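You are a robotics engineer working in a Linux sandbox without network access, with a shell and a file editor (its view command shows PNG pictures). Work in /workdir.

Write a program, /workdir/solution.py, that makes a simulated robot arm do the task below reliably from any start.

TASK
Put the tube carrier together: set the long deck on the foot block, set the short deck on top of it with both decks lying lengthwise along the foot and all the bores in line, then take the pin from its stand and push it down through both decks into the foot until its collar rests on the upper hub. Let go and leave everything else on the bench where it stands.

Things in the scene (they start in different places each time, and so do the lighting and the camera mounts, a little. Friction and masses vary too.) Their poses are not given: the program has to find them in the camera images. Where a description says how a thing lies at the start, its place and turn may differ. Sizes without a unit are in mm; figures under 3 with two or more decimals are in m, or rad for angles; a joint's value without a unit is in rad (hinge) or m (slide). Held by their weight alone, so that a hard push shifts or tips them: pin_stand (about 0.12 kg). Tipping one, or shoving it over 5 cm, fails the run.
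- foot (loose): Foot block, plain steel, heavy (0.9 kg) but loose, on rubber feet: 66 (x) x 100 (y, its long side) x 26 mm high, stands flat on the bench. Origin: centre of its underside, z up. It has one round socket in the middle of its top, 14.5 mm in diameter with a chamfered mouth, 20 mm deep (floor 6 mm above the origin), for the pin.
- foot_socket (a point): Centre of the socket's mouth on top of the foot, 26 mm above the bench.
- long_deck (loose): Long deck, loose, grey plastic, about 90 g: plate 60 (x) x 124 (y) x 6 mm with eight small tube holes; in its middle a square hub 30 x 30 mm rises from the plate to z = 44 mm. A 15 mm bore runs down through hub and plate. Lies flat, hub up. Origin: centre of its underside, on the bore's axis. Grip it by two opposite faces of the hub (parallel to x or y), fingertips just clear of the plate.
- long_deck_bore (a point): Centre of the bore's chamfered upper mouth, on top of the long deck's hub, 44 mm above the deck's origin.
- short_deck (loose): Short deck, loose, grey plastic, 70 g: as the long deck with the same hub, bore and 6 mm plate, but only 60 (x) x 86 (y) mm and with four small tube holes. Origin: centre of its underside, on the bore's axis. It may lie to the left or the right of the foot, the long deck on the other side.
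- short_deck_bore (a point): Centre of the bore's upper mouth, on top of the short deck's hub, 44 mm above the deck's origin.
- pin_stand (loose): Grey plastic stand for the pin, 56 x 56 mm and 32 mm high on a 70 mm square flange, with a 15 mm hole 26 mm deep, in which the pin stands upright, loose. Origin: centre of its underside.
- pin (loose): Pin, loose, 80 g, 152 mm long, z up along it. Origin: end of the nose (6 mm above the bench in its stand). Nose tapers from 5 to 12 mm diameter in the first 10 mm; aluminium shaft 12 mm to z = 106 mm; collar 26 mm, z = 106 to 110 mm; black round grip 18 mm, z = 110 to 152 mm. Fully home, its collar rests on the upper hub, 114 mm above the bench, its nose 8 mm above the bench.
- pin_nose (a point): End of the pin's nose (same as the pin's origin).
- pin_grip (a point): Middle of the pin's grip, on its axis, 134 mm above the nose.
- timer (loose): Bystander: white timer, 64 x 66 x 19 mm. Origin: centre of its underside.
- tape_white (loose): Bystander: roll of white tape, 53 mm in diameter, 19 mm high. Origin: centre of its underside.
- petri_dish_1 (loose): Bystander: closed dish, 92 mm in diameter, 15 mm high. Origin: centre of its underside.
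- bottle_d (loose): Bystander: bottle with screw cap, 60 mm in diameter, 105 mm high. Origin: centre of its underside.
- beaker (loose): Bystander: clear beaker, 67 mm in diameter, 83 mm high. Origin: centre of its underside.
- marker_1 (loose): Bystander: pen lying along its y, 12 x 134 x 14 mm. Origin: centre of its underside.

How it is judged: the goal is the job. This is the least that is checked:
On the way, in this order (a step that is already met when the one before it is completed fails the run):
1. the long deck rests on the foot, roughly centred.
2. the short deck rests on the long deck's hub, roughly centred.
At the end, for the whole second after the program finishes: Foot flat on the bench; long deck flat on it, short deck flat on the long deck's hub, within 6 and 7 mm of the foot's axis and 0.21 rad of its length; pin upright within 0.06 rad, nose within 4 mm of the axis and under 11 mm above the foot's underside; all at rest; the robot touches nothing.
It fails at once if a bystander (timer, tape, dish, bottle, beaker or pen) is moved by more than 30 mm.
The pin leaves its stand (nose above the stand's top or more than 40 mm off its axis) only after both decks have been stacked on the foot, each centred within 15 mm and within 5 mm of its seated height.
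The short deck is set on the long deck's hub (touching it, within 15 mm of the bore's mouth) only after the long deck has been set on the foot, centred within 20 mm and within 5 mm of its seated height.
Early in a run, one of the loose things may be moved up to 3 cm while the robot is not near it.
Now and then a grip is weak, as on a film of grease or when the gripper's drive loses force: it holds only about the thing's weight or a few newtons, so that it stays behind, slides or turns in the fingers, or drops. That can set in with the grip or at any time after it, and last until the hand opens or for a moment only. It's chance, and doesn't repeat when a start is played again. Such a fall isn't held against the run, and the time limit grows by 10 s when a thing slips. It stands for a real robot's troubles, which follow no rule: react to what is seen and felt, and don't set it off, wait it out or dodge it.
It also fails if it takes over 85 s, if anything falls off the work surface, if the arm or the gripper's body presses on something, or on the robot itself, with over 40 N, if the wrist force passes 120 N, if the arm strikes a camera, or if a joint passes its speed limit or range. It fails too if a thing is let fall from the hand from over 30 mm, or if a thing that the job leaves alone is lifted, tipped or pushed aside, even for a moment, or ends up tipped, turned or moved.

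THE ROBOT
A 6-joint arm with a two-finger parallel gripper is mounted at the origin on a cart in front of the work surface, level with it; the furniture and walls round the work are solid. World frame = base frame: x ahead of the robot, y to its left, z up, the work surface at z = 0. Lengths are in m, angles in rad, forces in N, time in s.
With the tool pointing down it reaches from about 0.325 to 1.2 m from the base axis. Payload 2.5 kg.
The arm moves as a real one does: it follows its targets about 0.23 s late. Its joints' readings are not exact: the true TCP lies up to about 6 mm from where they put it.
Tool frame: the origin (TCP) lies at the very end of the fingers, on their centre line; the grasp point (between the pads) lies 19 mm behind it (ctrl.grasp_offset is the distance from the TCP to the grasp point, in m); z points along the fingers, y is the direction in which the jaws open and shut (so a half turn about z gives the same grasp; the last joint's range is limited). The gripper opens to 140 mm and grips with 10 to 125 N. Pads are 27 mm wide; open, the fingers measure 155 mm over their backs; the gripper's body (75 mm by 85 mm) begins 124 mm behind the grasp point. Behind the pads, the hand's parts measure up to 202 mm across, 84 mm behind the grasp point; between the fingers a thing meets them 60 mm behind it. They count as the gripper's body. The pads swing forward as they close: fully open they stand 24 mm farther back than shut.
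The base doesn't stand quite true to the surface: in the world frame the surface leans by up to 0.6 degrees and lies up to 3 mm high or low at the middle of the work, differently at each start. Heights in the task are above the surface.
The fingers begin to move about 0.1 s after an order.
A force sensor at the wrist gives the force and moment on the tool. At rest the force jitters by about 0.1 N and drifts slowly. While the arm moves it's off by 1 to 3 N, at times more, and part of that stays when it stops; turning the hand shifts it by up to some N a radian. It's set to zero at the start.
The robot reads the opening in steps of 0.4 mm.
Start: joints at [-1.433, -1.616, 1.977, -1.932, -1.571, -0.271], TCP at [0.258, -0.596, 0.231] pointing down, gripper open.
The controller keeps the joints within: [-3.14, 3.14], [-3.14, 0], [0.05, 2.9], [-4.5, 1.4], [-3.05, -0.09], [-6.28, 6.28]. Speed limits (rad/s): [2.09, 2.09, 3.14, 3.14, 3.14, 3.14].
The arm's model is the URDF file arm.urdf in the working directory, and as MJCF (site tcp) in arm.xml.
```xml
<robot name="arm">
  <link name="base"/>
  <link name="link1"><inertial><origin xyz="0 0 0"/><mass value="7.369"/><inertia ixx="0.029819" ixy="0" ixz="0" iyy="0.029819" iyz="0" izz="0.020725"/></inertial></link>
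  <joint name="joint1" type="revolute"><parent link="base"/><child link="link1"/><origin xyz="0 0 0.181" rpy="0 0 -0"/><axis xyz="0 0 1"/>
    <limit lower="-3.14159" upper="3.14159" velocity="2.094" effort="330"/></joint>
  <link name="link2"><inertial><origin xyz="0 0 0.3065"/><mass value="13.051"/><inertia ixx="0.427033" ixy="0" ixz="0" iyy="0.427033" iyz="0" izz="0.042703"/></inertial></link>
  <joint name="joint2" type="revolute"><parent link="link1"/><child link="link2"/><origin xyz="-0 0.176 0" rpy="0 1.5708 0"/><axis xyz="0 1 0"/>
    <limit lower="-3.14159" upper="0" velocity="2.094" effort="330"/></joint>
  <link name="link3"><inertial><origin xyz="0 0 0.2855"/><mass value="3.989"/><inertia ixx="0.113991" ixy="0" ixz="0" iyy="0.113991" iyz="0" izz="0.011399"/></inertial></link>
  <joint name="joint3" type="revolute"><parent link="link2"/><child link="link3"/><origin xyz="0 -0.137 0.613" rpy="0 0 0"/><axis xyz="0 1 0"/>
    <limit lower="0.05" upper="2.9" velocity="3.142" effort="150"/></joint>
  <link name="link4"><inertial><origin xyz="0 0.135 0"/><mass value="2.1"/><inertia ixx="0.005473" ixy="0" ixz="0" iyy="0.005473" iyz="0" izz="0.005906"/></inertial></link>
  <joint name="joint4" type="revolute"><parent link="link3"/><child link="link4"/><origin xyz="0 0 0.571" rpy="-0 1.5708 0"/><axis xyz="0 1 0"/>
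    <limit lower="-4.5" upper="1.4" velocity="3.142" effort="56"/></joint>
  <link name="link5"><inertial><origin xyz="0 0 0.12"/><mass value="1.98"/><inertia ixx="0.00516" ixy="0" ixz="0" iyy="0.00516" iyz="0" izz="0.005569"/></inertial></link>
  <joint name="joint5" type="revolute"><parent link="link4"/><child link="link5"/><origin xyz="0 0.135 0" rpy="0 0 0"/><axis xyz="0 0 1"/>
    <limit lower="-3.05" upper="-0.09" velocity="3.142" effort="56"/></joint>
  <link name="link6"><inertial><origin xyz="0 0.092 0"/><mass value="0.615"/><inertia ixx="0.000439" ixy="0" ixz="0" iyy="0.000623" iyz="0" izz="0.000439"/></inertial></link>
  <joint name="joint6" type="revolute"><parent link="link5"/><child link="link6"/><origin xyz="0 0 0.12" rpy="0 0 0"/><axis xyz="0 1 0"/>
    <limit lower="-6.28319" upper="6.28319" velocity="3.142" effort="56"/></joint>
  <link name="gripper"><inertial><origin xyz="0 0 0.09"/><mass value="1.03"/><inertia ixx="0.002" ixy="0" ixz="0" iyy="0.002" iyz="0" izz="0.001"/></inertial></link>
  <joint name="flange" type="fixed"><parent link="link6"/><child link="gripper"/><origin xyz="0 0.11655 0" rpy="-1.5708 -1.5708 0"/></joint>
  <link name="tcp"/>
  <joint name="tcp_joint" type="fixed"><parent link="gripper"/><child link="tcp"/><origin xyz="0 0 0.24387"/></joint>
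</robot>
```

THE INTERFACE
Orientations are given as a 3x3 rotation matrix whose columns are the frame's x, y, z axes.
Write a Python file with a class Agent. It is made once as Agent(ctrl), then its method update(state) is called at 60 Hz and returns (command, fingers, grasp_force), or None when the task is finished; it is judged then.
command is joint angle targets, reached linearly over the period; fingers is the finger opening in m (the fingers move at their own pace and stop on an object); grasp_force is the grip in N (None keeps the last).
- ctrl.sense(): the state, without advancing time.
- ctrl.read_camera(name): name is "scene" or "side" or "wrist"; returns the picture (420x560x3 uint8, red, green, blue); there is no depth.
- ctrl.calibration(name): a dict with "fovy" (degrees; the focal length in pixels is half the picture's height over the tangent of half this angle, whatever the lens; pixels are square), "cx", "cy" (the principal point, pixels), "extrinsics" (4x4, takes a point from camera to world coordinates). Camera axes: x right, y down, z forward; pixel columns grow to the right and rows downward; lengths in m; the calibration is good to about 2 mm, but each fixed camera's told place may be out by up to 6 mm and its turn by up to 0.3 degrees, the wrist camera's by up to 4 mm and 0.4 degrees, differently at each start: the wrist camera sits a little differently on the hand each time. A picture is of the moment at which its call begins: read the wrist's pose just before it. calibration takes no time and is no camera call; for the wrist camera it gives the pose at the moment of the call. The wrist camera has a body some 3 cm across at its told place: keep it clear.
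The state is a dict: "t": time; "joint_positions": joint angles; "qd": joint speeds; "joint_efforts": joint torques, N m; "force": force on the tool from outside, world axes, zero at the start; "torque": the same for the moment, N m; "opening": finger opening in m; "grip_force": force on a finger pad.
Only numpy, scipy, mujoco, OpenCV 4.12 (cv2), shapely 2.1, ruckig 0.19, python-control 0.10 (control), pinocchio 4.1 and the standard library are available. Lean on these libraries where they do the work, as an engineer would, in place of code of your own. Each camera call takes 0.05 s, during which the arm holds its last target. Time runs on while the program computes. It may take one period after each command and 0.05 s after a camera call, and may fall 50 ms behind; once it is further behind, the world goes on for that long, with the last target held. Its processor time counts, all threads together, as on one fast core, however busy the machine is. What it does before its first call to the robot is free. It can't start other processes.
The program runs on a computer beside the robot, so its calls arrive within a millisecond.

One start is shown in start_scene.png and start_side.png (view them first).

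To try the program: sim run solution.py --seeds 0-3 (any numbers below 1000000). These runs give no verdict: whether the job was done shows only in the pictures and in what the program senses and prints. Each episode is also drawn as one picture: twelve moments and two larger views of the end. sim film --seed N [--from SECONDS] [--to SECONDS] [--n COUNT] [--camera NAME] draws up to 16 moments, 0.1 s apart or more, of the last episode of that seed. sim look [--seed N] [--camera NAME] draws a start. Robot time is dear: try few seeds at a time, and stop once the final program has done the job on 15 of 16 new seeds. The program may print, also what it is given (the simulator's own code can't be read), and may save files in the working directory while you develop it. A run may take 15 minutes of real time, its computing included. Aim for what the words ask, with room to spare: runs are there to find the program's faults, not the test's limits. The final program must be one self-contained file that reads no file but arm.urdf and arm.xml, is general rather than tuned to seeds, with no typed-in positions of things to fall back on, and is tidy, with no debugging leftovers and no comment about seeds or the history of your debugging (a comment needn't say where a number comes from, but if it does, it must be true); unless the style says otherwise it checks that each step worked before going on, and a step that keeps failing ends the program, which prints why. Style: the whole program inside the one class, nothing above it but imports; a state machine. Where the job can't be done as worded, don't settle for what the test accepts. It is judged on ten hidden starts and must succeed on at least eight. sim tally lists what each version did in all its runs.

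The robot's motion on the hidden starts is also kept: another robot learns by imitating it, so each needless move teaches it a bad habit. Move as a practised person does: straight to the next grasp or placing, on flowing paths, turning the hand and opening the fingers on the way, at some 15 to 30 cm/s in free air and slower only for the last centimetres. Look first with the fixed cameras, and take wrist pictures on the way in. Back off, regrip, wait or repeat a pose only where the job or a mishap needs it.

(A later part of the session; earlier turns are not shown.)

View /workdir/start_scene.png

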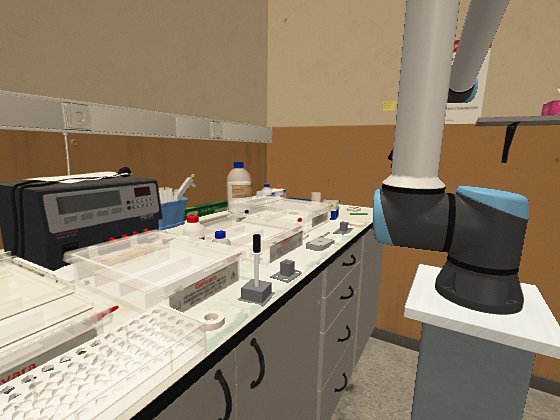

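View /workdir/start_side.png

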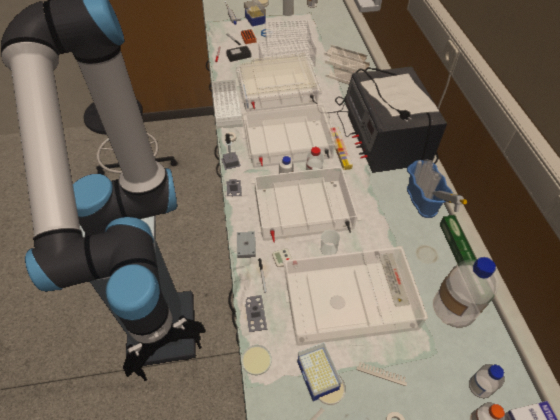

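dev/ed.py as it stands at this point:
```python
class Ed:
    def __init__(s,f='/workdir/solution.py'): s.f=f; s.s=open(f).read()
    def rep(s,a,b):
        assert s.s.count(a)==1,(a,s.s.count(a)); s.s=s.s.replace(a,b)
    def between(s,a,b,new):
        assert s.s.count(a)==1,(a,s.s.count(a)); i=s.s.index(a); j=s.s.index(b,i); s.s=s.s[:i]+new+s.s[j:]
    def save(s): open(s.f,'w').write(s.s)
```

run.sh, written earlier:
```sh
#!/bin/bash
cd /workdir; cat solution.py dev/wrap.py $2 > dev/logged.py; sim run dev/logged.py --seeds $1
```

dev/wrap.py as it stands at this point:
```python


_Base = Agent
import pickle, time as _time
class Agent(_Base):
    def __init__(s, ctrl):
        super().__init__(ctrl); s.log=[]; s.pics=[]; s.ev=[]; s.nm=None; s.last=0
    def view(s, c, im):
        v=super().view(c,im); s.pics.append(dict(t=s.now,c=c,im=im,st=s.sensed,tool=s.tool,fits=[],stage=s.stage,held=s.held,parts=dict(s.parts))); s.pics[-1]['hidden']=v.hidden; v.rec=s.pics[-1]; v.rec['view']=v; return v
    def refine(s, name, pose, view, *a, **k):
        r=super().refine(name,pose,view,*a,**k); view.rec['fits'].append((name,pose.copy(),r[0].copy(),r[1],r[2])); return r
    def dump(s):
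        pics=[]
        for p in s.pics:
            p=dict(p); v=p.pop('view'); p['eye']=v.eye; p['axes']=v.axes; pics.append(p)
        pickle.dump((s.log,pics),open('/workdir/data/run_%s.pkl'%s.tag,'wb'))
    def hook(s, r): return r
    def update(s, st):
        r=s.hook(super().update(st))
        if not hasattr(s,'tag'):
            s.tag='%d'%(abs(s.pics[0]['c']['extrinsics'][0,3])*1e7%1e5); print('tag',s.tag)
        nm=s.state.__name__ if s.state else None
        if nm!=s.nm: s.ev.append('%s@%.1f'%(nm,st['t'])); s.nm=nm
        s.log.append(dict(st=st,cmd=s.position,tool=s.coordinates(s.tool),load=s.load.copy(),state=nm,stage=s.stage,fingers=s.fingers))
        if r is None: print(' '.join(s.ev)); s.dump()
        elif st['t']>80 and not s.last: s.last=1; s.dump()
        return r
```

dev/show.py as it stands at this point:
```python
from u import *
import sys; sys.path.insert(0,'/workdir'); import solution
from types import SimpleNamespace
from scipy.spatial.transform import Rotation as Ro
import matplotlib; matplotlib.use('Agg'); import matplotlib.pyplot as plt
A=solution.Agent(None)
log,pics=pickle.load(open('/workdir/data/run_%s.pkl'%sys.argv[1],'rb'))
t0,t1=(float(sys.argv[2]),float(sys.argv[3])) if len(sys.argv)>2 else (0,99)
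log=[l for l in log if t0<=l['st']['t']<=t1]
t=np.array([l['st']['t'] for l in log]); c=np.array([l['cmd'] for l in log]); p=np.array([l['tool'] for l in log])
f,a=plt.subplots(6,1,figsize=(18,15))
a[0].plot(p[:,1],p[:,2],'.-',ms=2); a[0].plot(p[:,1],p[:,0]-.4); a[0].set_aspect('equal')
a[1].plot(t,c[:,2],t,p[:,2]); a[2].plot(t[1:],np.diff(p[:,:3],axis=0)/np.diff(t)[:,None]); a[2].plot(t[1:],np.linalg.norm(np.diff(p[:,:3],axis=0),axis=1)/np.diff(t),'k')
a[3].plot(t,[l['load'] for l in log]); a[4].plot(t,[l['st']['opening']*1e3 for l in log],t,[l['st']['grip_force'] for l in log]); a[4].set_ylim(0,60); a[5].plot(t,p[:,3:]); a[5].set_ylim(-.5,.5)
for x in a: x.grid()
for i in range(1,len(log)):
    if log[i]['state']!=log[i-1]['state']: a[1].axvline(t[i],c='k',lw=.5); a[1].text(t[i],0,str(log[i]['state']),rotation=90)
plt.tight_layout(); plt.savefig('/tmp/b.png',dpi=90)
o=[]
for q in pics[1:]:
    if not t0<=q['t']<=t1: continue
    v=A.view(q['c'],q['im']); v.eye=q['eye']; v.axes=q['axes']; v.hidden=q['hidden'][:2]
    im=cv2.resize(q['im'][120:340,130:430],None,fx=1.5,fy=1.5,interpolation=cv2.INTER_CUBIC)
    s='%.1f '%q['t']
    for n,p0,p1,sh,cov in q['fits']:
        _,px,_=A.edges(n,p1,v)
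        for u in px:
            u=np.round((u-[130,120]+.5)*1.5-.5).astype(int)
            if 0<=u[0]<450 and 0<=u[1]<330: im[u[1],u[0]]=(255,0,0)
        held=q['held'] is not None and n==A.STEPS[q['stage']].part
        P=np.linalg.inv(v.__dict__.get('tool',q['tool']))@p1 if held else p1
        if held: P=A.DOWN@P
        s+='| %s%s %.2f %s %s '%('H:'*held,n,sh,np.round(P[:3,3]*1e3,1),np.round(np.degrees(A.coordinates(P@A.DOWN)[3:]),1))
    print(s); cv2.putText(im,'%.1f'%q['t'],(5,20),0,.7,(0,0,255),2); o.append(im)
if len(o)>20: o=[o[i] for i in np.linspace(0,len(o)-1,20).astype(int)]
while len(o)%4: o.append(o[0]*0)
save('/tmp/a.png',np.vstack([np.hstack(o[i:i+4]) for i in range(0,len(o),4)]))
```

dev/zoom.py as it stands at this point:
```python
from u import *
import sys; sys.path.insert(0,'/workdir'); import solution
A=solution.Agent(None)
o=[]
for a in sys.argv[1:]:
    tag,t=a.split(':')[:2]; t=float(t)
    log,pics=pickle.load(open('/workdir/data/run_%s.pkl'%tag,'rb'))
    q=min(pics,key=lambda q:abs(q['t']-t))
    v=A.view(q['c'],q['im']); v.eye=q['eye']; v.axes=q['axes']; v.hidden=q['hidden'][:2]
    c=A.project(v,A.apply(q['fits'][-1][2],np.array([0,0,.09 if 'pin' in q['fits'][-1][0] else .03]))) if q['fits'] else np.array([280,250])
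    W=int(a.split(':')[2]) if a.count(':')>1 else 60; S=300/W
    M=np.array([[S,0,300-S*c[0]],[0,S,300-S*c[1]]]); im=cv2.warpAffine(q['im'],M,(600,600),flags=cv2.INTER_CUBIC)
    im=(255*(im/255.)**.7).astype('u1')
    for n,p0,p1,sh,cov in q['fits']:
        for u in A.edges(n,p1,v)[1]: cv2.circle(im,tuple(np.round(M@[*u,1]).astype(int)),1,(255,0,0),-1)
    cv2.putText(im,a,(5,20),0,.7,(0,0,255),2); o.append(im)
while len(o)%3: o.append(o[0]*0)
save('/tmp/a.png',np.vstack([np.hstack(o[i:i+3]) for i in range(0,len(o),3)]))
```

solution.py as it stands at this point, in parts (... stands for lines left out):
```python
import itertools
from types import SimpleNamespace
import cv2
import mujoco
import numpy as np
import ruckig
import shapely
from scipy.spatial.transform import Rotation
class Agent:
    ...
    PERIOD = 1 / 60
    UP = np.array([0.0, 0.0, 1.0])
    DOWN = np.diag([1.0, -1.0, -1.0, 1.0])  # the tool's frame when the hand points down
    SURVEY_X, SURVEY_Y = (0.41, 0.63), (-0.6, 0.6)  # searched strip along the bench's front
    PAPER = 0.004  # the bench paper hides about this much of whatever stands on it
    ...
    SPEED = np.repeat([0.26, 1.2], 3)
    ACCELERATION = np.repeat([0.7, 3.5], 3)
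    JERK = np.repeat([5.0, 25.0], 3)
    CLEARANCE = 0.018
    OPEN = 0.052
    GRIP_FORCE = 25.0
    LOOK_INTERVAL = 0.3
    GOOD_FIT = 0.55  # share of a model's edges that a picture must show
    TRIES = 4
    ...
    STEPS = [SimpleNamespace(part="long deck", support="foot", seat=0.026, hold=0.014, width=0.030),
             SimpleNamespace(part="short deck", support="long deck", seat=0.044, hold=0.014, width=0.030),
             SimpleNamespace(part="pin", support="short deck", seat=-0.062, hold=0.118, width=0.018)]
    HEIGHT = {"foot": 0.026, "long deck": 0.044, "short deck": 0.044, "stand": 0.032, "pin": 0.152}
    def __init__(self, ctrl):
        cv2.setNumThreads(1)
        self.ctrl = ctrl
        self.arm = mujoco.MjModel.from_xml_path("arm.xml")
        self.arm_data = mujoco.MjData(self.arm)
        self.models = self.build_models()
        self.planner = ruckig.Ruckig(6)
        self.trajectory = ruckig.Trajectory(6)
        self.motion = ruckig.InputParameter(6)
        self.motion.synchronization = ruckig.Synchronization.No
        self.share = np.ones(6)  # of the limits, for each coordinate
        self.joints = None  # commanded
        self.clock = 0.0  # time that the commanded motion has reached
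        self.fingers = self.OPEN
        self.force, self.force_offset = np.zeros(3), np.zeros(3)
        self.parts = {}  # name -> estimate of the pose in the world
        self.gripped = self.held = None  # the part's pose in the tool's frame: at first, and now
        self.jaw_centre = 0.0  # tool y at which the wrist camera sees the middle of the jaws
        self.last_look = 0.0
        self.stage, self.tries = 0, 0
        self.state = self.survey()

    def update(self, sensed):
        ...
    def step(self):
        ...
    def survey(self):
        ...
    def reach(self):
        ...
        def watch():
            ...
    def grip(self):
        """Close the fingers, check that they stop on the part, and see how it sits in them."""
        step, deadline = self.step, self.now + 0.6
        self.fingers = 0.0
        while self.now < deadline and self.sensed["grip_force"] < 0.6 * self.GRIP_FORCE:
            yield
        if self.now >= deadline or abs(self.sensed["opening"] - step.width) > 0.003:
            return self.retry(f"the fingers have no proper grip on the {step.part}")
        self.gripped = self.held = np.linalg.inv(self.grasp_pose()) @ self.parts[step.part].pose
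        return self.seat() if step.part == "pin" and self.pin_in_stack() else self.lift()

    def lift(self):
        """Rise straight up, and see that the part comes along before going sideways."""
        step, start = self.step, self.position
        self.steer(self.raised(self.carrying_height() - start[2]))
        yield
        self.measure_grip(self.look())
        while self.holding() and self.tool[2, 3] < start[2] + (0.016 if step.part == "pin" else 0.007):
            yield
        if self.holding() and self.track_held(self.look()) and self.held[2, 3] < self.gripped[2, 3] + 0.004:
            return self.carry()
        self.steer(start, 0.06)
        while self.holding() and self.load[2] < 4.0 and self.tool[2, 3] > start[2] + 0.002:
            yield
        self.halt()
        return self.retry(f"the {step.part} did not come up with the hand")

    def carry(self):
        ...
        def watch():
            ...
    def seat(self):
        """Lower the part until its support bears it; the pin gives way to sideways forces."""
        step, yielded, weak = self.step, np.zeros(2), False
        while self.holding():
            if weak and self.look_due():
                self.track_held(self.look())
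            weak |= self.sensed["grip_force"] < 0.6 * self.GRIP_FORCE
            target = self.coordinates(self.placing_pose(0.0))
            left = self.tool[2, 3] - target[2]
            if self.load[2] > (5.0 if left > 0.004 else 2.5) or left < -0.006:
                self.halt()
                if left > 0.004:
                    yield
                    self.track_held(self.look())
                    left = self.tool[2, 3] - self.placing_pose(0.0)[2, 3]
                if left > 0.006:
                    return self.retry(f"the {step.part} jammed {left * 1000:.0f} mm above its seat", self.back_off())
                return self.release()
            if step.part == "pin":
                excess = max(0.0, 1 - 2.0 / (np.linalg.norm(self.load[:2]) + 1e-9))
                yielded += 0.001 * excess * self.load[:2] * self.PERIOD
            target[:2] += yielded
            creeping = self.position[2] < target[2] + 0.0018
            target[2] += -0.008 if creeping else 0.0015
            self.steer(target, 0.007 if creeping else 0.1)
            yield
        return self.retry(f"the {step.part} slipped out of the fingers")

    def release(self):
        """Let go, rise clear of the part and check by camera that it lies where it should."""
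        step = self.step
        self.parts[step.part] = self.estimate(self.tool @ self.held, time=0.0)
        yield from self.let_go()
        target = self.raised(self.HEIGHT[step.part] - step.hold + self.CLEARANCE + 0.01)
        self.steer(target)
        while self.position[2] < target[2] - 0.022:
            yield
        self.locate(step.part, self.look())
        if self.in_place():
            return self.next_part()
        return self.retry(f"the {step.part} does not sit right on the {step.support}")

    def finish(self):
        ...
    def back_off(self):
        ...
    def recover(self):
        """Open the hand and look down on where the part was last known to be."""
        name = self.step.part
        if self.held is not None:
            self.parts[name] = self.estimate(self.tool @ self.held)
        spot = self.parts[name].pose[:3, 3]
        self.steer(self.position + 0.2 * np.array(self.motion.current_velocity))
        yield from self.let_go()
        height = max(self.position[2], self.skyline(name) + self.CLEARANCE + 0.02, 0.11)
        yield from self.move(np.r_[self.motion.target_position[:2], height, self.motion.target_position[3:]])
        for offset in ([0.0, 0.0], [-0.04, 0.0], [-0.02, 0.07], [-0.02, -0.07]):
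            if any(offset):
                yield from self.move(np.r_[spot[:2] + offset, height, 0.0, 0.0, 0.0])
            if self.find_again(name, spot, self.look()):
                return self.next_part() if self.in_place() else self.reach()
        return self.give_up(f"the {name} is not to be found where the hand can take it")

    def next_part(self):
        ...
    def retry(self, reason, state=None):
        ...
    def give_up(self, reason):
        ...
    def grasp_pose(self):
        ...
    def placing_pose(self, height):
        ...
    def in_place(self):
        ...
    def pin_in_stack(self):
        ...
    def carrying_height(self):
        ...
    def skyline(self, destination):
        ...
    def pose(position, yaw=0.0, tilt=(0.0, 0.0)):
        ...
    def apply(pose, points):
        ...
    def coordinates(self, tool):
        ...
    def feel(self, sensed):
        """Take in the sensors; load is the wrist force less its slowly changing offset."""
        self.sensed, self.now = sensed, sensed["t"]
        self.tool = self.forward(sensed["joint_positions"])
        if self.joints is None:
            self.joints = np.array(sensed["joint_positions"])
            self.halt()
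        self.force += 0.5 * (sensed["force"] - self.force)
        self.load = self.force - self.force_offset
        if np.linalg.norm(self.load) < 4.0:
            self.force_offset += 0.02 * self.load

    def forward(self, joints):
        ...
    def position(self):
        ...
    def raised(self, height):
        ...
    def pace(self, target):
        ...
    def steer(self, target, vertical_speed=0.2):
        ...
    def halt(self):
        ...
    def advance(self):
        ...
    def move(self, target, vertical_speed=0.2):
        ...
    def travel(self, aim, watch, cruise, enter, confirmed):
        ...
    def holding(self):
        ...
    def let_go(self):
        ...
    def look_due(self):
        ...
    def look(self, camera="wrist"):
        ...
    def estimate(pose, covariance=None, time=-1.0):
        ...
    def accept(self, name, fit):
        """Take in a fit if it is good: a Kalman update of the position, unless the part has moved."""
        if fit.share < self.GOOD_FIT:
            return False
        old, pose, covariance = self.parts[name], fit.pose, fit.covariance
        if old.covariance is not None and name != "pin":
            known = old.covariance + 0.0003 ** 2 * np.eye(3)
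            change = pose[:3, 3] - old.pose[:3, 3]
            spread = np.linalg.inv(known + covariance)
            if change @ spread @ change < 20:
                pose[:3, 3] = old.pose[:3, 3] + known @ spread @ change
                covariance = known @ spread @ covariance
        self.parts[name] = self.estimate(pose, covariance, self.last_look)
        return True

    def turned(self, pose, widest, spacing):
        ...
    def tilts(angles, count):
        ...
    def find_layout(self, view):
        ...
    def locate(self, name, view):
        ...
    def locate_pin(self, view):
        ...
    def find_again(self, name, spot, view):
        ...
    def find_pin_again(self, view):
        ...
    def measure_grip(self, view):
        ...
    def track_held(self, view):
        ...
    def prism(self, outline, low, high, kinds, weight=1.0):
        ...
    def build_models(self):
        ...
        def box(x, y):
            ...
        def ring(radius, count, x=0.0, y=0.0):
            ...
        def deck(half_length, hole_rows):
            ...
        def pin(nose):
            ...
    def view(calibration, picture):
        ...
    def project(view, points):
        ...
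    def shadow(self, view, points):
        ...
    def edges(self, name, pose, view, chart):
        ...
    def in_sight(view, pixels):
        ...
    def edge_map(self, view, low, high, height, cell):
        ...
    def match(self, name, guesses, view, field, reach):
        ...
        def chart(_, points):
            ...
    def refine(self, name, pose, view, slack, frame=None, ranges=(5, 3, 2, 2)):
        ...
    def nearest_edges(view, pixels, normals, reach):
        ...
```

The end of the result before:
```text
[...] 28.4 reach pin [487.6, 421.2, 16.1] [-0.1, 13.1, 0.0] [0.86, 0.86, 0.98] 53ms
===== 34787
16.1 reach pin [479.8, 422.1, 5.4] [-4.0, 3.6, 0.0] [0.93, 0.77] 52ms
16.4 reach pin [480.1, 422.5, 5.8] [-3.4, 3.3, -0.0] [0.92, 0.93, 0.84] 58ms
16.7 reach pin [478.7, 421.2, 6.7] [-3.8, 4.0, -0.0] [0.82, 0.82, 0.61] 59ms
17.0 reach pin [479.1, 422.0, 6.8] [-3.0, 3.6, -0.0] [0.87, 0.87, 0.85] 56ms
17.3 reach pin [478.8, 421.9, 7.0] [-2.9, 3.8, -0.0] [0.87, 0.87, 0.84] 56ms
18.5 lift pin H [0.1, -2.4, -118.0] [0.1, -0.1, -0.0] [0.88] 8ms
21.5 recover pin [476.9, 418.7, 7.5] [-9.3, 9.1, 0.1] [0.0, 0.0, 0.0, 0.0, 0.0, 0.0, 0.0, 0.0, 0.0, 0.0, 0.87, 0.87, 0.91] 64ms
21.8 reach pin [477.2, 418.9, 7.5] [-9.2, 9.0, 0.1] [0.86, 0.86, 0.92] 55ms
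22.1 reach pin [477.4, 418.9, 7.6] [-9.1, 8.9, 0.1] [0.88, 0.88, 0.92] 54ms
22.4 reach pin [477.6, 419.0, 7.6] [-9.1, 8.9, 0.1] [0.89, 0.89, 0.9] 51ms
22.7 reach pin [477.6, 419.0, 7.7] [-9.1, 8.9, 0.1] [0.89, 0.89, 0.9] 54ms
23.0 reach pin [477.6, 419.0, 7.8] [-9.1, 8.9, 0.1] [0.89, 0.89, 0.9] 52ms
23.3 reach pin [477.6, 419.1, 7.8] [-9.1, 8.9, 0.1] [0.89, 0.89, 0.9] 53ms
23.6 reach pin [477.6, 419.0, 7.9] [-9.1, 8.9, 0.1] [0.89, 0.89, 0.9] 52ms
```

```bash
cd /workdir; mkdir -p data/old; mv data/run_* data/old/; python - <<'E'
s=open('dev/wrap.py').read()
s=s.replace("    def view(s, c, im):\n        v=super().view(c,im);","    def view(s, c, im):\n        v=_Base.view(c,im);")
s=s.replace("(name,pose.copy(),r[0].copy(),r[1],r[2])","(name,pose.copy(),r.pose.copy(),r.share,r.covariance)")
s=s.replace("    def hook(","""    def release(s):
        s.ev.append('[left %.1f]'%((s.tool[2,3]-s.placing_pose(0)[2,3])*1e3)); return super().release()
    def in_place(s):
        o=np.linalg.inv(s.parts[s.step.support].pose)@s.parts[s.step.part].pose
        s.ev.append('[off %.1f %.1f %.1f yaw %.2f]'%(o[0,3]*1e3,o[1,3]*1e3,(o[2,3]-s.step.seat)*1e3,o[0,1]*(s.stage<2))); return super().in_place()
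    def hook(""")
s=s.replace("print(' '.join(s.ev));","print(' '.join(s.ev)); print('min grip',[round(min([l['st']['grip_force'] for l in s.log if l['stage']==k and l['state'] in ('lift','carry','seat')]+[99])) for k in range(3)],'max side load in pin seat %.1f'%max([np.hypot(*l['load'][:2]) for l in s.log if l['stage']==2 and l['state']=='seat']+[0]));")
open('dev/wrap.py','w').write(s)
for f in ('dev/show.py','dev/zoom.py'):
    s=open(f).read()
    s=s.replace("_,px,_=A.edges(n,p1,v)","px=A.edges(n,p1,v,A.project)[1]; px=px[A.in_sight(v,px)]").replace("A.edges(n,p1,v)[1]","A.edges(n,p1,v,A.project)[1]")
    open(f,'w').write(s)
E
dev/run.sh 2-5
```

```text
seed 2: ran (26.81 s, 0.16 s of it while the program computed)
  peaks (forces smoothed over 0.04 s; joint_speed as a share of its limit): {'wrist_N': 15.37, 'joint_speed': 0.28}
  printed:
    tag 70732
    16.1 s: the pin did not come up with the hand; trying again.
    The tube carrier is assembled.
    reach@0.0 grip@2.8 lift@3.0 carry@3.4 seat@5.8 [left 1.6] release@6.2 [off 0.1 -0.1 1.8 yaw 0.00] reach@6.7 grip@8.7 lift@8.9 carry@9.3 seat@10.8 [left -0.8] release@11.6 [off 0.3 -0.3 0.1 yaw -0.00] reach@12.2 grip@15.2 lift@15.5 recover@16.1 [off -111.6 427.7 -3.0 yaw -0.00] reach@17.1 grip@18.3 lift@18.5 carry@19.0 seat@21.5 [left -6.0] release@24.3 [off 0.3 0.3 -2.3 yaw -0.00] finish@24.9 None@25.5
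    min grip [7, 25, 2] max side load in pin seat 1.5
seed 3: ran (24.37 s, 0.42 s of it while the program computed)
  peaks (forces smoothed over 0.04 s; joint_speed as a share of its limit): {'wrist_N': 17.34, 'joint_speed': 0.28}
  printed:
    tag 31114
    The tube carrier is assembled.
    reach@0.0 grip@2.8 lift@3.0 carry@3.4 seat@5.3 [left 0.7] release@5.8 [off 0.1 -0.2 0.7 yaw 0.00] reach@6.4 grip@8.4 lift@8.7 carry@9.1 seat@11.3 [left 0.8] release@11.9 [off 0.0 -0.0 1.1 yaw 0.00] reach@12.5 grip@16.1 lift@16.4 carry@16.9 seat@20.0 [left 1.6] release@21.7 [off -1.4 -0.1 0.0 yaw 0.00] finish@22.3 None@22.9
    min grip [25, 24, 26] max side load in pin seat 1.7
seed 4: ran (24.64 s, 0.34 s of it while the program computed)
  peaks (forces smoothed over 0.04 s; joint_speed as a share of its limit): {'wrist_N': 25.95, 'joint_speed': 0.29}
  printed:
    tag 22698
    The tube carrier is assembled.
    reach@0.0 grip@2.8 lift@3.0 carry@3.4 seat@5.4 [left 0.4] release@6.0 [off 0.1 0.0 0.5 yaw 0.00] reach@6.6 grip@9.1 lift@9.3 carry@9.7 seat@11.7 [left 0.4] release@12.4 [off 0.4 0.1 0.9 yaw 0.00] reach@12.9 grip@16.3 lift@16.5 carry@17.0 seat@19.9 [left -0.8] release@22.0 [off 0.1 0.1 0.6 yaw -0.00] finish@22.5 None@23.1
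    min grip [25, 25, 26] max side load in pin seat 1.0
seed 5: ran (28.32 s, 0.29 s of it while the program computed)
  peaks (forces smoothed over 0.04 s; joint_speed as a share of its limit): {'wrist_N': 15.43, 'joint_speed': 0.35}
  printed:
    tag 65592
    11.6 s: the short deck did not come up with the hand; trying again.
    The tube carrier is assembled.
    reach@0.0 grip@4.6 lift@4.8 carry@5.2 seat@6.9 [left 0.5] release@7.5 [off 0.3 -0.4 1.0 yaw -0.00] reach@8.1 grip@10.8 lift@11.0 recover@11.6 [off -14.1 -359.3 -73.1 yaw 0.06] reach@12.7 grip@13.9 lift@14.1 carry@14.5 seat@16.7 [left 0.6] release@17.3 [off 0.3 -0.2 0.8 yaw -0.00] reach@17.9 grip@20.7 lift@21.0 carry@21.5 seat@23.8 [left -0.7] release@25.8 [off -0.2 0.0 -0.6 yaw 0.00] finish@26.4 None@27.0
    min grip [25, 2, 26] max side load in pin seat 1.2
seed 2 drawn, picture: /workdir/pics/film_24_2.png
seed 3 drawn, picture: /workdir/pics/film_24_3.png
seed 4 drawn, picture: /workdir/pics/film_24_4.png
seed 5 drawn, picture: /workdir/pics/film_24_5.png
4 run
```

```bash
cd /workdir; python dev/show.py 70732 2 26 | cut -c1-230; python - <<'E'
import pickle,numpy as np
for tag,a,b in (('70732',15.3,16.6),('65592',10.9,12)):
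  log,pics=pickle.load(open('/workdir/data/run_%s.pkl'%tag,'rb'))
  for l in log[::3]:
    if a<l['st']['t']<b: print('%.2f'%l['st']['t'],l['state'],'%.1f %.1f'%(l['st']['grip_force'],l['st']['opening']*1e3),np.round(l['load'],1),round(l['tool'][2]*1e3,1),round(l['cmd'][2]*1e3,1))
E
```

View /tmp/b.png

```text
2.2 | long deck 0.96 [ 484.2 -349.    -0.9] [ -0.1   0.  -14. ] | long deck 0.96 [ 484.2 -349.    -1.1] [ -0.1   0.  -14. ] 
2.5 | long deck 0.97 [ 484.5 -348.9   -0.7] [ -0.1  -0.  -14.1] | long deck 0.97 [ 484.5 -348.9   -0.8] [ -0.1   0.  -14.1] 
3.0 | H:long deck 0.99 [  0.1  -1.6 -13.6] [ 0.1 -0.1 -0.1] 
3.4 | H:long deck 0.88 [  0.5  -1.6 -14.4] [ 0.1 -0.8 -0.1] 
3.7 | H:long deck 0.99 [  0.1  -1.6 -13.4] [ 0.1 -0.1 -0.1] 
4.0 | H:long deck 0.99 [  0.1  -1.6 -13.4] [ 0.1 -0.1 -0.1] 
4.3 | H:long deck 0.96 [  0.1  -1.6 -13.4] [ 0.1 -0.1 -0.1] | foot 0.88 [ 4.82e+02 -5.97e+01  4.00e-01] [  0.   -0.  -14.4] 
4.7 | H:long deck 0.96 [  0.1  -1.6 -13.5] [ 0.1 -0.1 -0.1] | foot 0.86 [481.9 -59.5   0.5] [  0.   -0.  -14.2] | foot 0.86 [481.9 -59.6   0.6] [  0.   -0.  -14.3] 
5.0 | H:long deck 0.98 [  0.2  -1.8 -13.5] [-0.1 -0.2 -0.2] | foot 0.00 [ 4.838e+02 -5.950e+01  4.000e-01] [  0.   -0.  -14.3] | foot 0.00 [ 4.818e+02 -5.950e+01  4.000e-01] [  0.   -0.  -14.3] 
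5.3 | H:long deck 1.00 [ -0.4  -1.8 -15.7] [-0.1  0.9 -0.1] | foot 1.00 [481.9 -59.7   1.3] [  0.   -0.  -14.5] | foot 1.00 [481.9 -59.7   0.7] [  0.   -0.  -14.5] 
5.6 | H:long deck 1.00 [ -0.5  -1.9 -15.9] [-0.1  1.  -0.1] | foot 1.00 [ 4.818e+02 -5.980e+01  1.000e-01] [  0.   -0.  -14.5] | foot 1.00 [ 4.819e+02 -5.990e+01  3.000e-01] [  0.   -0.  -14.5] 
6.7 | long deck 0.99 [481.9 -59.9  28.4] [  0.   -0.  -14.5] | long deck 0.99 [481.9 -59.9  28.4] [  0.   -0.  -14.5] 
7.0 | short deck 0.92 [488.  114.9   2.3] [ -0.  -0. -23.] 
7.3 | short deck 0.94 [487.8 115.9   1.7] [ -0.    0.  -23.1] | short deck 0.94 [487.9 115.7   2.1] [ -0.  -0. -23.] 
7.7 | short deck 0.95 [487.8 116.2   2.3] [ -0.    0.  -22.9] | short deck 0.95 [487.8 116.2   2.2] [ -0.  -0. -23.] 
8.0 | short deck 0.98 [487.3 116.6   2.3] [ -0.    0.  -22.8] | short deck 0.98 [487.3 116.6   2.1] [ -0.    0.  -22.9] 
8.3 | short deck 0.99 [487.6 116.5   2.4] [  0.   -0.  -22.9] | short deck 0.99 [487.5 116.6   2.3] [  0.    0.  -22.9] 
8.9 | H:short deck 0.98 [  0.4  -1.5 -13.8] [ 0.1 -0.2 -0.1] 
9.3 | H:short deck 0.86 [  1.   -1.5 -14.6] [ 0.1 -1.3 -0.1] 
9.6 | H:short deck 1.00 [  0.5  -1.6 -13.8] [ 0.1 -0.4 -0.1] | long deck 0.97 [481.3 -58.3  29.6] [  0.   -0.  -14.6] | long deck 0.97 [481.3 -58.4  29.4] [  0.   -0.  -14.6] 
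9.9 | H:short deck 1.00 [  0.5  -1.6 -13.7] [ 0.1 -0.4 -0.1] | long deck 0.86 [481.5 -59.4  29.2] [  0.   -0.  -14.5] | long deck 0.86 [481.4 -59.5  29. ] [  0.   -0.  -14.5] 
10.2 | H:short deck 0.95 [  0.6  -1.6 -13.7] [ 0.1 -0.5 -0.1] | long deck 0.81 [481.8 -60.2  29. ] [  0.   -0.  -14.6] | long deck 0.79 [481.8 -60.2  28.8] [  0.   -0.  -14.6] 
10.5 | H:short deck 0.92 [  0.6  -1.6 -13.7] [ 0.2 -0.4 -0.1] | long deck 0.57 [486.5 -61.3  27.1] [  0.   -0.  -14.5] | long deck 0.00 [481.6 -60.2  28.2] [  0.   -0.  -14.6] 
12.2 | short deck 0.88 [481.9 -60.6  72.5] [ -0.   -0.  -14.4] | short deck 0.88 [481.8 -60.6  72.3] [  0.   -0.  -14.4] 
13.6 | stand 0.75 [478.7 380.9   1.1] [-0.  -0.  25.7] | pin 0.73 [480.7 380.9   7.2] [ 0.6 -5.6  0. ] 
13.9 | stand 0.68 [478.3 380.8   1.3] [-0.  -0.  25.5] | stand 0.68 [478.3 380.8   1.3] [-0.  -0.  25.6] | pin 0.66 [480.3 381.2   7.3] [ 1.1 -5.5  0. ] 
14.3 | stand 0.75 [ 4.781e+02  3.807e+02 -2.000e-01] [-0.  -0.  25.3] | stand 0.76 [478.1 380.7   0.5] [-0.  -0.  25.4] | pin 0.84 [480.2 381.2   7.4] [ 1.4 -5.6  0. ] 
14.6 | stand 0.22 [472.1 377.5   2. ] [-0.  -0.  25.4] | stand 0.55 [478.2 380.5   1.6] [-0.  -0.  25.4] | pin 0.78 [479.9 381.4   7.4] [ 2.  -5.3  0. ] 
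14.9 | stand 0.48 [478.7 380.2  -8.2] [-0.  -0.  25.4] | stand 0.55 [478.3 380.6   1.8] [-0.  -0.  25.3] | pin 0.85 [480.4 381.8   7.4] [ 2.2 -5.5 -0. ] 
15.5 | H:pin 0.75 [   0.9   -1.3 -118. ] [ 0.1 -0.4 -0. ] 
16.0 | H:pin 0.25 [   2.8   -1.3 -118.5] [ 0.1 -1.2 -0. ] | H:pin 0.74 [   0.2   -1.4 -132.3] [ 0.1 -0.7 -0. ] 
17.1 | pin head 0.00 [481.9 -60.6  10.3] [  0.   -0.  -14.4] | pin head 0.00 [481.9 -60.6  20.3] [  0.   -0.  -14.4] | pin head 0.00 [481.8 -60.6  30.3] [  0.   -0.  -14.4] | pin head 0.00 [481.8 -60.6  40.3] [  0.   -0.  -14.4] |
17.4 | stand 0.36 [478.2 380.4   1.4] [-0.  -0.  25.3] | stand 0.36 [478.2 380.4   1.3] [-0.  -0.  25.4] | pin 0.89 [480.1 381.1   7.3] [ 1.6 -5.8 -0. ] 
17.7 | stand 0.52 [478.2 380.4   2. ] [-0.  -0.  25.2] | stand 0.52 [478.2 380.4   1.5] [-0.  -0.  25.3] | pin 0.87 [480.  381.2   7.3] [ 1.7 -5.8 -0. ] 
18.5 | H:pin 0.67 [   1.2   -1.5 -118. ] [ 0.1 -0.5 -0. ] 
19.0 | H:pin 0.82 [  -1.3   -1.8 -119. ] [-0.   0.6  0. ] 
19.3 | H:pin 0.92 [  -1.6   -2.  -119.2] [-0.1  0.7  0. ] 
19.6 | H:pin 0.98 [  -1.4   -2.1 -119.2] [-0.2  0.7 -0. ] 
19.9 | H:pin 0.94 [  -1.8   -2.2 -119.4] [-0.2  0.8  0. ] 
20.2 | H:pin 1.00 [  -1.8   -2.2 -119.4] [-0.2  0.8 -0. ] 
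20.5 | H:pin 1.00 [  -1.8   -2.2 -119.4] [-0.2  0.8 -0. ] | short deck 0.78 [481.  -62.6  70.2] [  0.   -0.1 -14.4] | short deck 0.79 [481.4 -61.8  72.2] [  0.   -0.  -14.4] 
20.8 | H:pin 1.00 [  -1.8   -2.2 -119.4] [-0.2  0.8 -0. ] | short deck 0.84 [483.  -61.1  77.9] [ -0.   -0.1 -14.6] | short deck 0.89 [482.6 -61.6  75.5] [ -0.   -0.1 -14.5] 
21.1 | H:pin 0.96 [  -1.5   -2.2 -119.3] [-0.2  0.7 -0. ] | short deck 0.84 [482.2 -62.1  72.7] [ -0.   -0.1 -14.3] | short deck 0.84 [482.2 -62.1  73.3] [ -0.   -0.1 -14.4] 
21.4 | H:pin 0.76 [  -1.8   -2.3 -119.4] [-0.2  0.8 -0. ] | H:pin 0.77 [   6.    -1.8 -115.3] [-0.1 -2.6 -0. ] | short deck 0.69 [482.1 -61.7  71. ] [ -0.   -0.1 -14.4] | short deck 0.69 [482.3 -61.7  72.5] [ -0.   -0.1 -14.5] 
24.9 | pin head 0.92 [482.8 -61.6   9.3] [0.  0.1 0. ] 
15.31 grip 0.0 51.9 [ 0.  -0.1  0.1] 125.4 124.9
15.36 grip 0.0 42.1 [0.1 0.1 0.1] 125.2 124.9
15.41 grip 0.0 29.7 [ 0.2 -0.   0.1] 125.1 124.9
15.46 grip 9.2 17.3 [-0.3  0.   1.5] 125.0 124.9
15.56 lift 25.9 16.5 [-0.4 -0.1  1.9] 125.0 125.4
15.61 lift 25.9 16.5 [-0.4 -0.1  2. ] 125.0 127.7
15.66 lift 25.9 16.5 [-0.  -0.   1.1] 125.1 131.4
15.71 lift 25.8 16.5 [ 0.5  0.2 -1. ] 125.4 136.8
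15.76 lift 7.0 17.7 [ 0.2  0.4 -1.2] 126.5 144.0
15.81 lift 4.9 17.7 [ 0.1  0.3 -1.1] 128.5 152.7
15.86 lift 4.6 17.7 [ 0.1 -0.1 -1. ] 131.8 162.3
15.91 lift 4.2 17.7 [ 0.5  0.3 -1.2] 136.5 172.3
15.96 lift 3.6 17.7 [ 1.5  0.1 -0.7] 142.5 185.6
16.06 lift 2.8 17.7 [ 0.5 -0.1  0.2] 157.6 201.0
16.11 recover 0.0 13.9 [-0.7  0.3 -0.8] 165.1 165.1
16.16 recover 0.0 0.8 [-1.2 -0.1 -1.3] 173.6 165.1
16.21 recover 0.0 0.0 [ 0.2 -0.2  4.7] 179.9 165.1
16.26 recover 0.0 9.8 [ 0.4 -0.2  2.2] 178.8 165.1
16.31 recover 0.0 22.2 [0.3 0.1 0.6] 175.2 165.1
16.36 recover 0.0 35.0 [ 0.4 -0.3  0. ] 172.0 165.3
16.41 recover 0.0 47.4 [ 0.3 -0.5 -0.4] 169.6 166.4
16.46 recover 0.0 51.9 [-0.1 -0.1 -0.7] 168.1 168.9
16.51 recover 0.0 51.9 [ 0.1 -0.4 -0.5] 167.2 173.2
16.56 recover 0.0 51.9 [ 0.  -0.3 -0.5] 167.1 179.1
10.95 grip 0.0 33.8 [-0.  -0.   0.1] 12.9 12.7
11.00 lift 25.1 29.3 [ 0.5 -0.2  3. ] 13.0 12.8
11.10 lift 25.2 29.3 [-1.4  1.5  5.7] 12.9 14.6
11.15 lift 24.9 29.3 [-1.2  1.3  4.7] 12.9 17.7
11.20 lift 24.7 29.3 [ 0.2  0.2 -0.1] 13.1 22.6
11.25 lift 7.6 29.7 [ 0.1  0.1 -1.3] 13.8 29.2
11.30 lift 4.7 29.7 [-0.3  0.6 -1.7] 15.5 37.4
11.35 lift 4.2 29.7 [ 0.3 -0.1 -1.5] 18.4 46.8
11.45 lift 3.4 29.7 [-0.5  0.3 -1.1] 28.2 63.4
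11.50 lift 3.0 29.7 [-0.3  0.6 -0.3] 34.3 75.7
11.55 lift 2.4 29.7 [-0.  -0.5 -1.2] 40.9 83.5
11.60 recover 0.0 18.8 [ 0.2  0.8 -0.6] 49.2 46.3
11.65 recover 0.0 1.5 [0.2 0.8 2.6] 58.0 46.3
11.70 recover 0.0 2.6 [ 0.7 -0.6  5.1] 61.4 46.3
11.75 recover 0.0 14.3 [-0.2 -0.7  1. ] 58.9 46.3
11.80 recover 0.0 26.7 [-0.7 -0.6 -0.1] 55.3 46.3
11.85 recover 0.0 39.1 [-0.1 -0.5  0.1] 52.4 46.4
11.90 recover 0.0 50.8 [ 0.1 -0.7 -0.1] 50.3 46.8
11.95 recover 0.0 51.9 [ 0.1 -0.3 -0.3] 48.9 48.3
```

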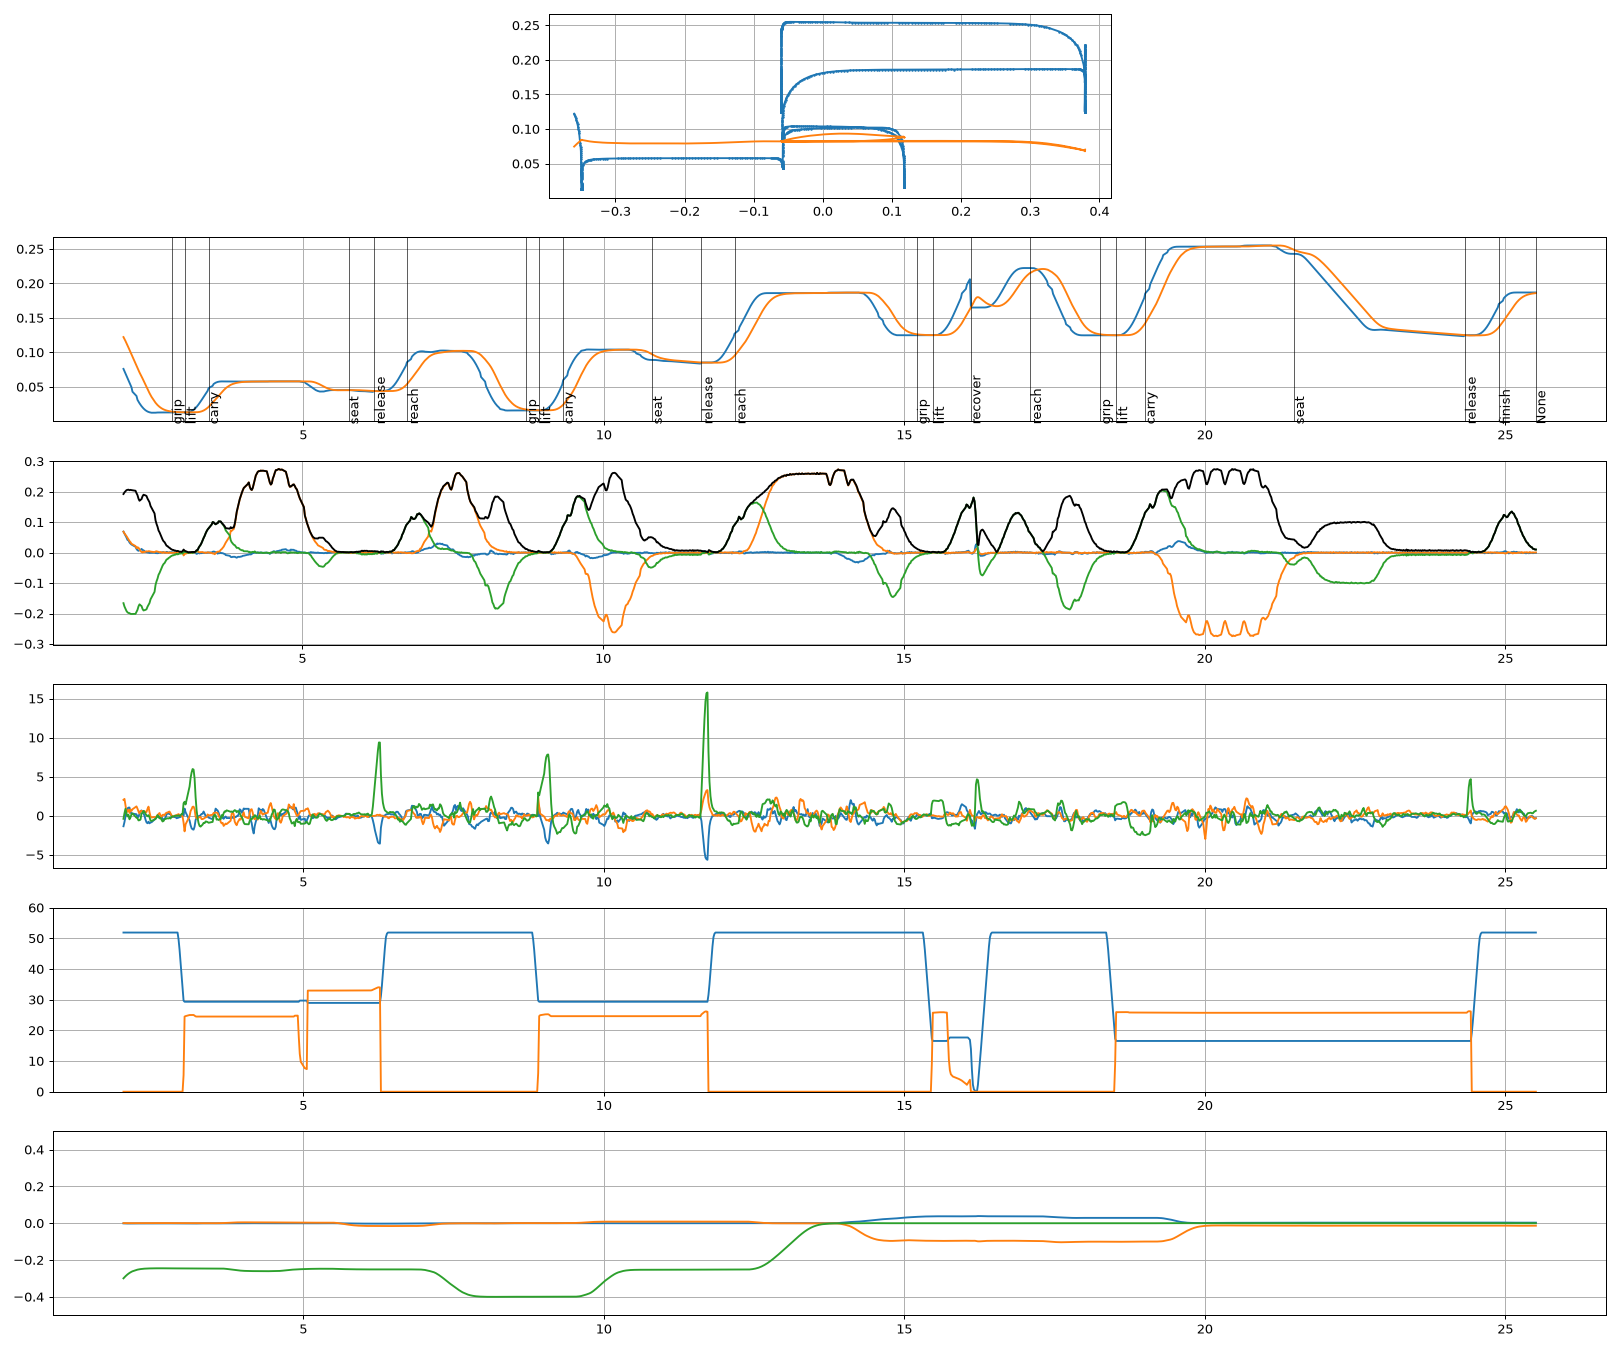

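```bash
cd /workdir/dev; python - <<'E'
from ed import Ed
e=Ed()
e.rep('''        self.force += 0.5 *''','''        if sensed["grip_force"] > 0.6 * self.GRIP_FORCE:
            self.last_firm = self.now
        self.force += 0.5 *''')
e.rep('''        self.last_look = 0.0
''','''        self.last_look = self.last_firm = -1.0  # times of the last picture and the last firm grip
''')
e.between('''        while self.now < deadline and self.sensed["grip_force"]''','''        if self.now >= deadline''','''        while self.last_firm < self.now < deadline:
            yield
''')
e.between('''        while self.holding() and self.tool[2, 3] < start[2] +''','''        self.steer(start, 0.06)''','''        while self.holding() and self.now - self.last_firm < 0.15:
            if self.tool[2, 3] > start[2] + (0.016 if step.part == "pin" else 0.007) and self.last_firm == self.now:
                if self.track_held(self.look()) and self.held[2, 3] < self.gripped[2, 3] + 0.005:
                    return self.carry()
                break
            yield
        self.halt()
''')
e.rep('''        self.halt()
        return self.retry(f"the {step.part} did not come up with the hand")''','''        self.halt()
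        self.held = None
        return self.retry(f"the {step.part} did not come up with the hand")''')
e.rep('''        self.steer(start, 0.06)
        while self.holding() and self.load[2] < 4.0 and self.tool[2, 3] > start[2] + 0.002:
''','''        self.steer(start, 0.06)
        while self.holding() and self.load[2] < 6.0 and self.tool[2, 3] > start[2] + 0.002:
''')
e.rep('''step, yielded, weak = self.step, np.zeros(2), False''','''step, yielded, weakened = self.step, np.zeros(2), False''')
e.rep('''            if weak and self.look_due():
                self.track_held(self.look())
            weak |= self.sensed["grip_force"] < 0.6 * self.GRIP_FORCE
''','''            if weakened and self.look_due():
                self.track_held(self.look())
            weakened |= self.last_firm < self.now
''')
e.rep("or left < -0.006:","or left < -0.007:")
e.rep("target[2] += -0.008 if","target[2] += -0.009 if")
e.rep("self.estimate(self.tool @ self.held, time=0.0)","self.estimate(self.tool @ self.held, 0.0007 ** 2 * np.eye(3), 0.0)")
e.rep("known = old.covariance + 0.0003 ** 2 * np.eye(3)","known = old.covariance + np.diag([0.0003, 0.0003, 0.0001]) ** 2")
e.between('''        """Open the hand and look down on''','''        height = max(self.position[2], self.skyline(name)''','''        """Open the hand and find the part: still between the fingers, or else from higher up."""
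        name = self.step.part
        if self.held is not None:
            self.parts[name] = self.estimate(self.tool @ self.held)
        spot = self.parts[name].pose[:3, 3]
        self.steer(self.position + 0.2 * np.array(self.motion.current_velocity))
        yield from self.let_go()
        if self.parts[name].time >= 0 and self.locate(name, self.look()):
            return self.next_part() if self.in_place() else self.reach()
''')
e.save()
E
cat > drop.py <<'E'

_L = Agent
class Agent(_L):
    """test only: opens the fingers for a moment during the first carry of one part"""
    def hook(s, r):
        if r is None: return r
        if not hasattr(s,'plan'):
            k=int(abs(s.pics[0]['c']['extrinsics'][0,3])*1e7)
            s.plan=PLAN(k); s.t_drop=None; print('drop plan',s.plan)
        if s.t_drop is None and s.stage==s.plan[0] and s.state.__name__=='carry':
            d=np.linalg.norm(s.tool[:2,3]-s.parts['foot'].pose[:2,3])
            if d<s.plan[1]: s.t_drop=s.now; print('dropping at %.1f, %.3f from the foot'%(s.now,d))
        if s.t_drop is not None and s.now<s.t_drop+0.2: return r[0], s.step.width+0.002, r[2]
        return r
E
(cat drop.py; echo 'PLAN=lambda k:{70732:(0,.2),31114:(0,.075),22698:(1,.1),65592:(1,.045)}[k%100000]') > d1.py; cd ..; dev/run.sh 2-5 dev/d1.py
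```

```text
seed 2: ran (27.71 s, 0.28 s of it while the program computed)
  peaks (forces smoothed over 0.04 s; joint_speed as a share of its limit): {'wrist_N': 16.54, 'joint_speed': 0.28}
  printed:
    drop plan (0, 0.2)
    tag 70732
    dropping at 4.1, 0.198 from the foot
    4.5 s: the long deck slipped out of the fingers; trying again.
    The tube carrier is assembled.
    reach@0.0 grip@2.8 lift@3.0 carry@3.4 recover@4.5 [off 40.0 -155.4 -18.1 yaw 0.00] reach@5.5 grip@7.5 lift@7.7 carry@8.1 seat@9.6 [left 1.7] release@10.0 [off 0.4 -0.2 1.8 yaw -0.00] reach@10.6 grip@12.6 lift@12.8 carry@13.2 seat@14.7 [left 0.0] release@15.4 [off 0.1 -0.2 0.2 yaw -0.00] reach@15.9 grip@19.0 lift@19.2 carry@19.7 seat@22.2 [left -7.0] release@25.2 [off 0.1 0.5 -4.6 yaw -0.00] finish@25.7 None@26.4
    min grip [0, 5, 26] max side load in pin seat 1.5
seed 3: ran (31.57 s, 0.23 s of it while the program computed)
  peaks (forces smoothed over 0.04 s; joint_speed as a share of its limit): {'wrist_N': 37.84, 'joint_speed': 0.28}
  printed:
    drop plan (0, 0.075)
    tag 31114
    3.8 s: the long deck did not come up with the hand; trying again.
    dropping at 6.0, 0.072 from the foot
    6.5 s: could not bring the long deck over the foot; trying again.
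    23.1 s: the pin jammed 60 mm above its seat; trying again.
    25.8 s: the pin jammed 113 mm above its seat; trying again.
    The tube carrier is assembled.
    reach@0.0 grip@2.7 lift@3.0 recover@3.8 [off -0.9 -269.3 -25.7 yaw 0.27] reach@4.0 grip@4.2 lift@4.4 carry@4.8 back_off@6.5 carry@6.9 seat@7.5 [left 1.5] release@8.1 [off -0.2 0.4 1.3 yaw 0.00] reach@8.6 grip@10.6 lift@10.8 carry@11.2 seat@13.5 [left 0.8] release@14.1 [off -0.1 -0.1 0.8 yaw -0.00] reach@14.7 grip@18.3 lift@18.6 carry@19.1 seat@22.2 back_off@23.1 carry@24.0 seat@25.8 back_off@25.8 carry@26.1 seat@27.3 [left 1.3] release@29.0 [off -1.2 -0.4 0.0 yaw 0.00] finish@29.6 None@30.2
    min grip [0, 25, 8] max side load in pin seat 2.4
seed 4: ran (27.38 s, 0.13 s of it while the program computed)
  peaks (forces smoothed over 0.04 s; joint_speed as a share of its limit): {'wrist_N': 25.21, 'joint_speed': 0.29}
  printed:
    drop plan (1, 0.1)
    tag 22698
    10.2 s: the short deck did not come up with the hand; trying again.
    12.0 s: the short deck did not come up with the hand; trying again.
    dropping at 14.2, 0.093 from the foot
    The tube carrier is assembled.
    reach@0.0 grip@2.8 lift@3.0 carry@3.4 seat@5.4 [left 0.3] release@6.1 [off 0.2 0.1 0.6 yaw 0.00] reach@6.6 grip@9.1 lift@9.3 recover@10.2 [off -59.5 299.7 -70.9 yaw 0.02] reach@10.4 grip@10.6 lift@10.8 recover@12.0 [off -59.7 299.7 -70.9 yaw 0.02] reach@12.1 grip@12.3 lift@12.5 carry@12.9 seat@14.9 [left 2.5] release@15.2 [off 0.0 -0.1 2.2 yaw -0.00] reach@15.7 grip@19.1 lift@19.3 carry@19.8 seat@22.6 [left -1.7] release@24.9 [off 0.1 0.1 -0.5 yaw -0.00] finish@25.5 None@26.1
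    min grip [25, 0, 26] max side load in pin seat 1.1
seed 5: ran (28.12 s, 0.24 s of it while the program computed)
  peaks (forces smoothed over 0.04 s; joint_speed as a share of its limit): {'wrist_N': 37.82, 'joint_speed': 0.35}
  printed:
    drop plan (1, 0.045)
    tag 65592
    dropping at 13.1, 0.042 from the foot
    13.5 s: could not bring the short deck over the long deck; trying again.
    17.9 s: could not bring the short deck over the long deck; trying again.
    22.3 s: could not bring the short deck over the long deck; trying again.
    26.7 s: giving up: could not bring the short deck over the long deck.
    reach@0.0 grip@4.6 lift@4.8 carry@5.2 seat@6.8 [left 0.2] release@7.5 [off 0.4 -0.3 0.3 yaw -0.00] reach@8.1 grip@10.8 lift@11.0 carry@11.4 back_off@13.5 carry@13.8 back_off@17.9 carry@18.2 back_off@22.3 carry@22.6 None@26.7
    min grip [25, 0, 99] max side load in pin seat 0.0
seed 2 drawn, picture: /workdir/pics/film_28_2.png
seed 3 drawn, picture: /workdir/pics/film_28_3.png
seed 4 drawn, picture: /workdir/pics/film_28_4.png
seed 5 drawn, picture: /workdir/pics/film_28_5.png
4 run
```

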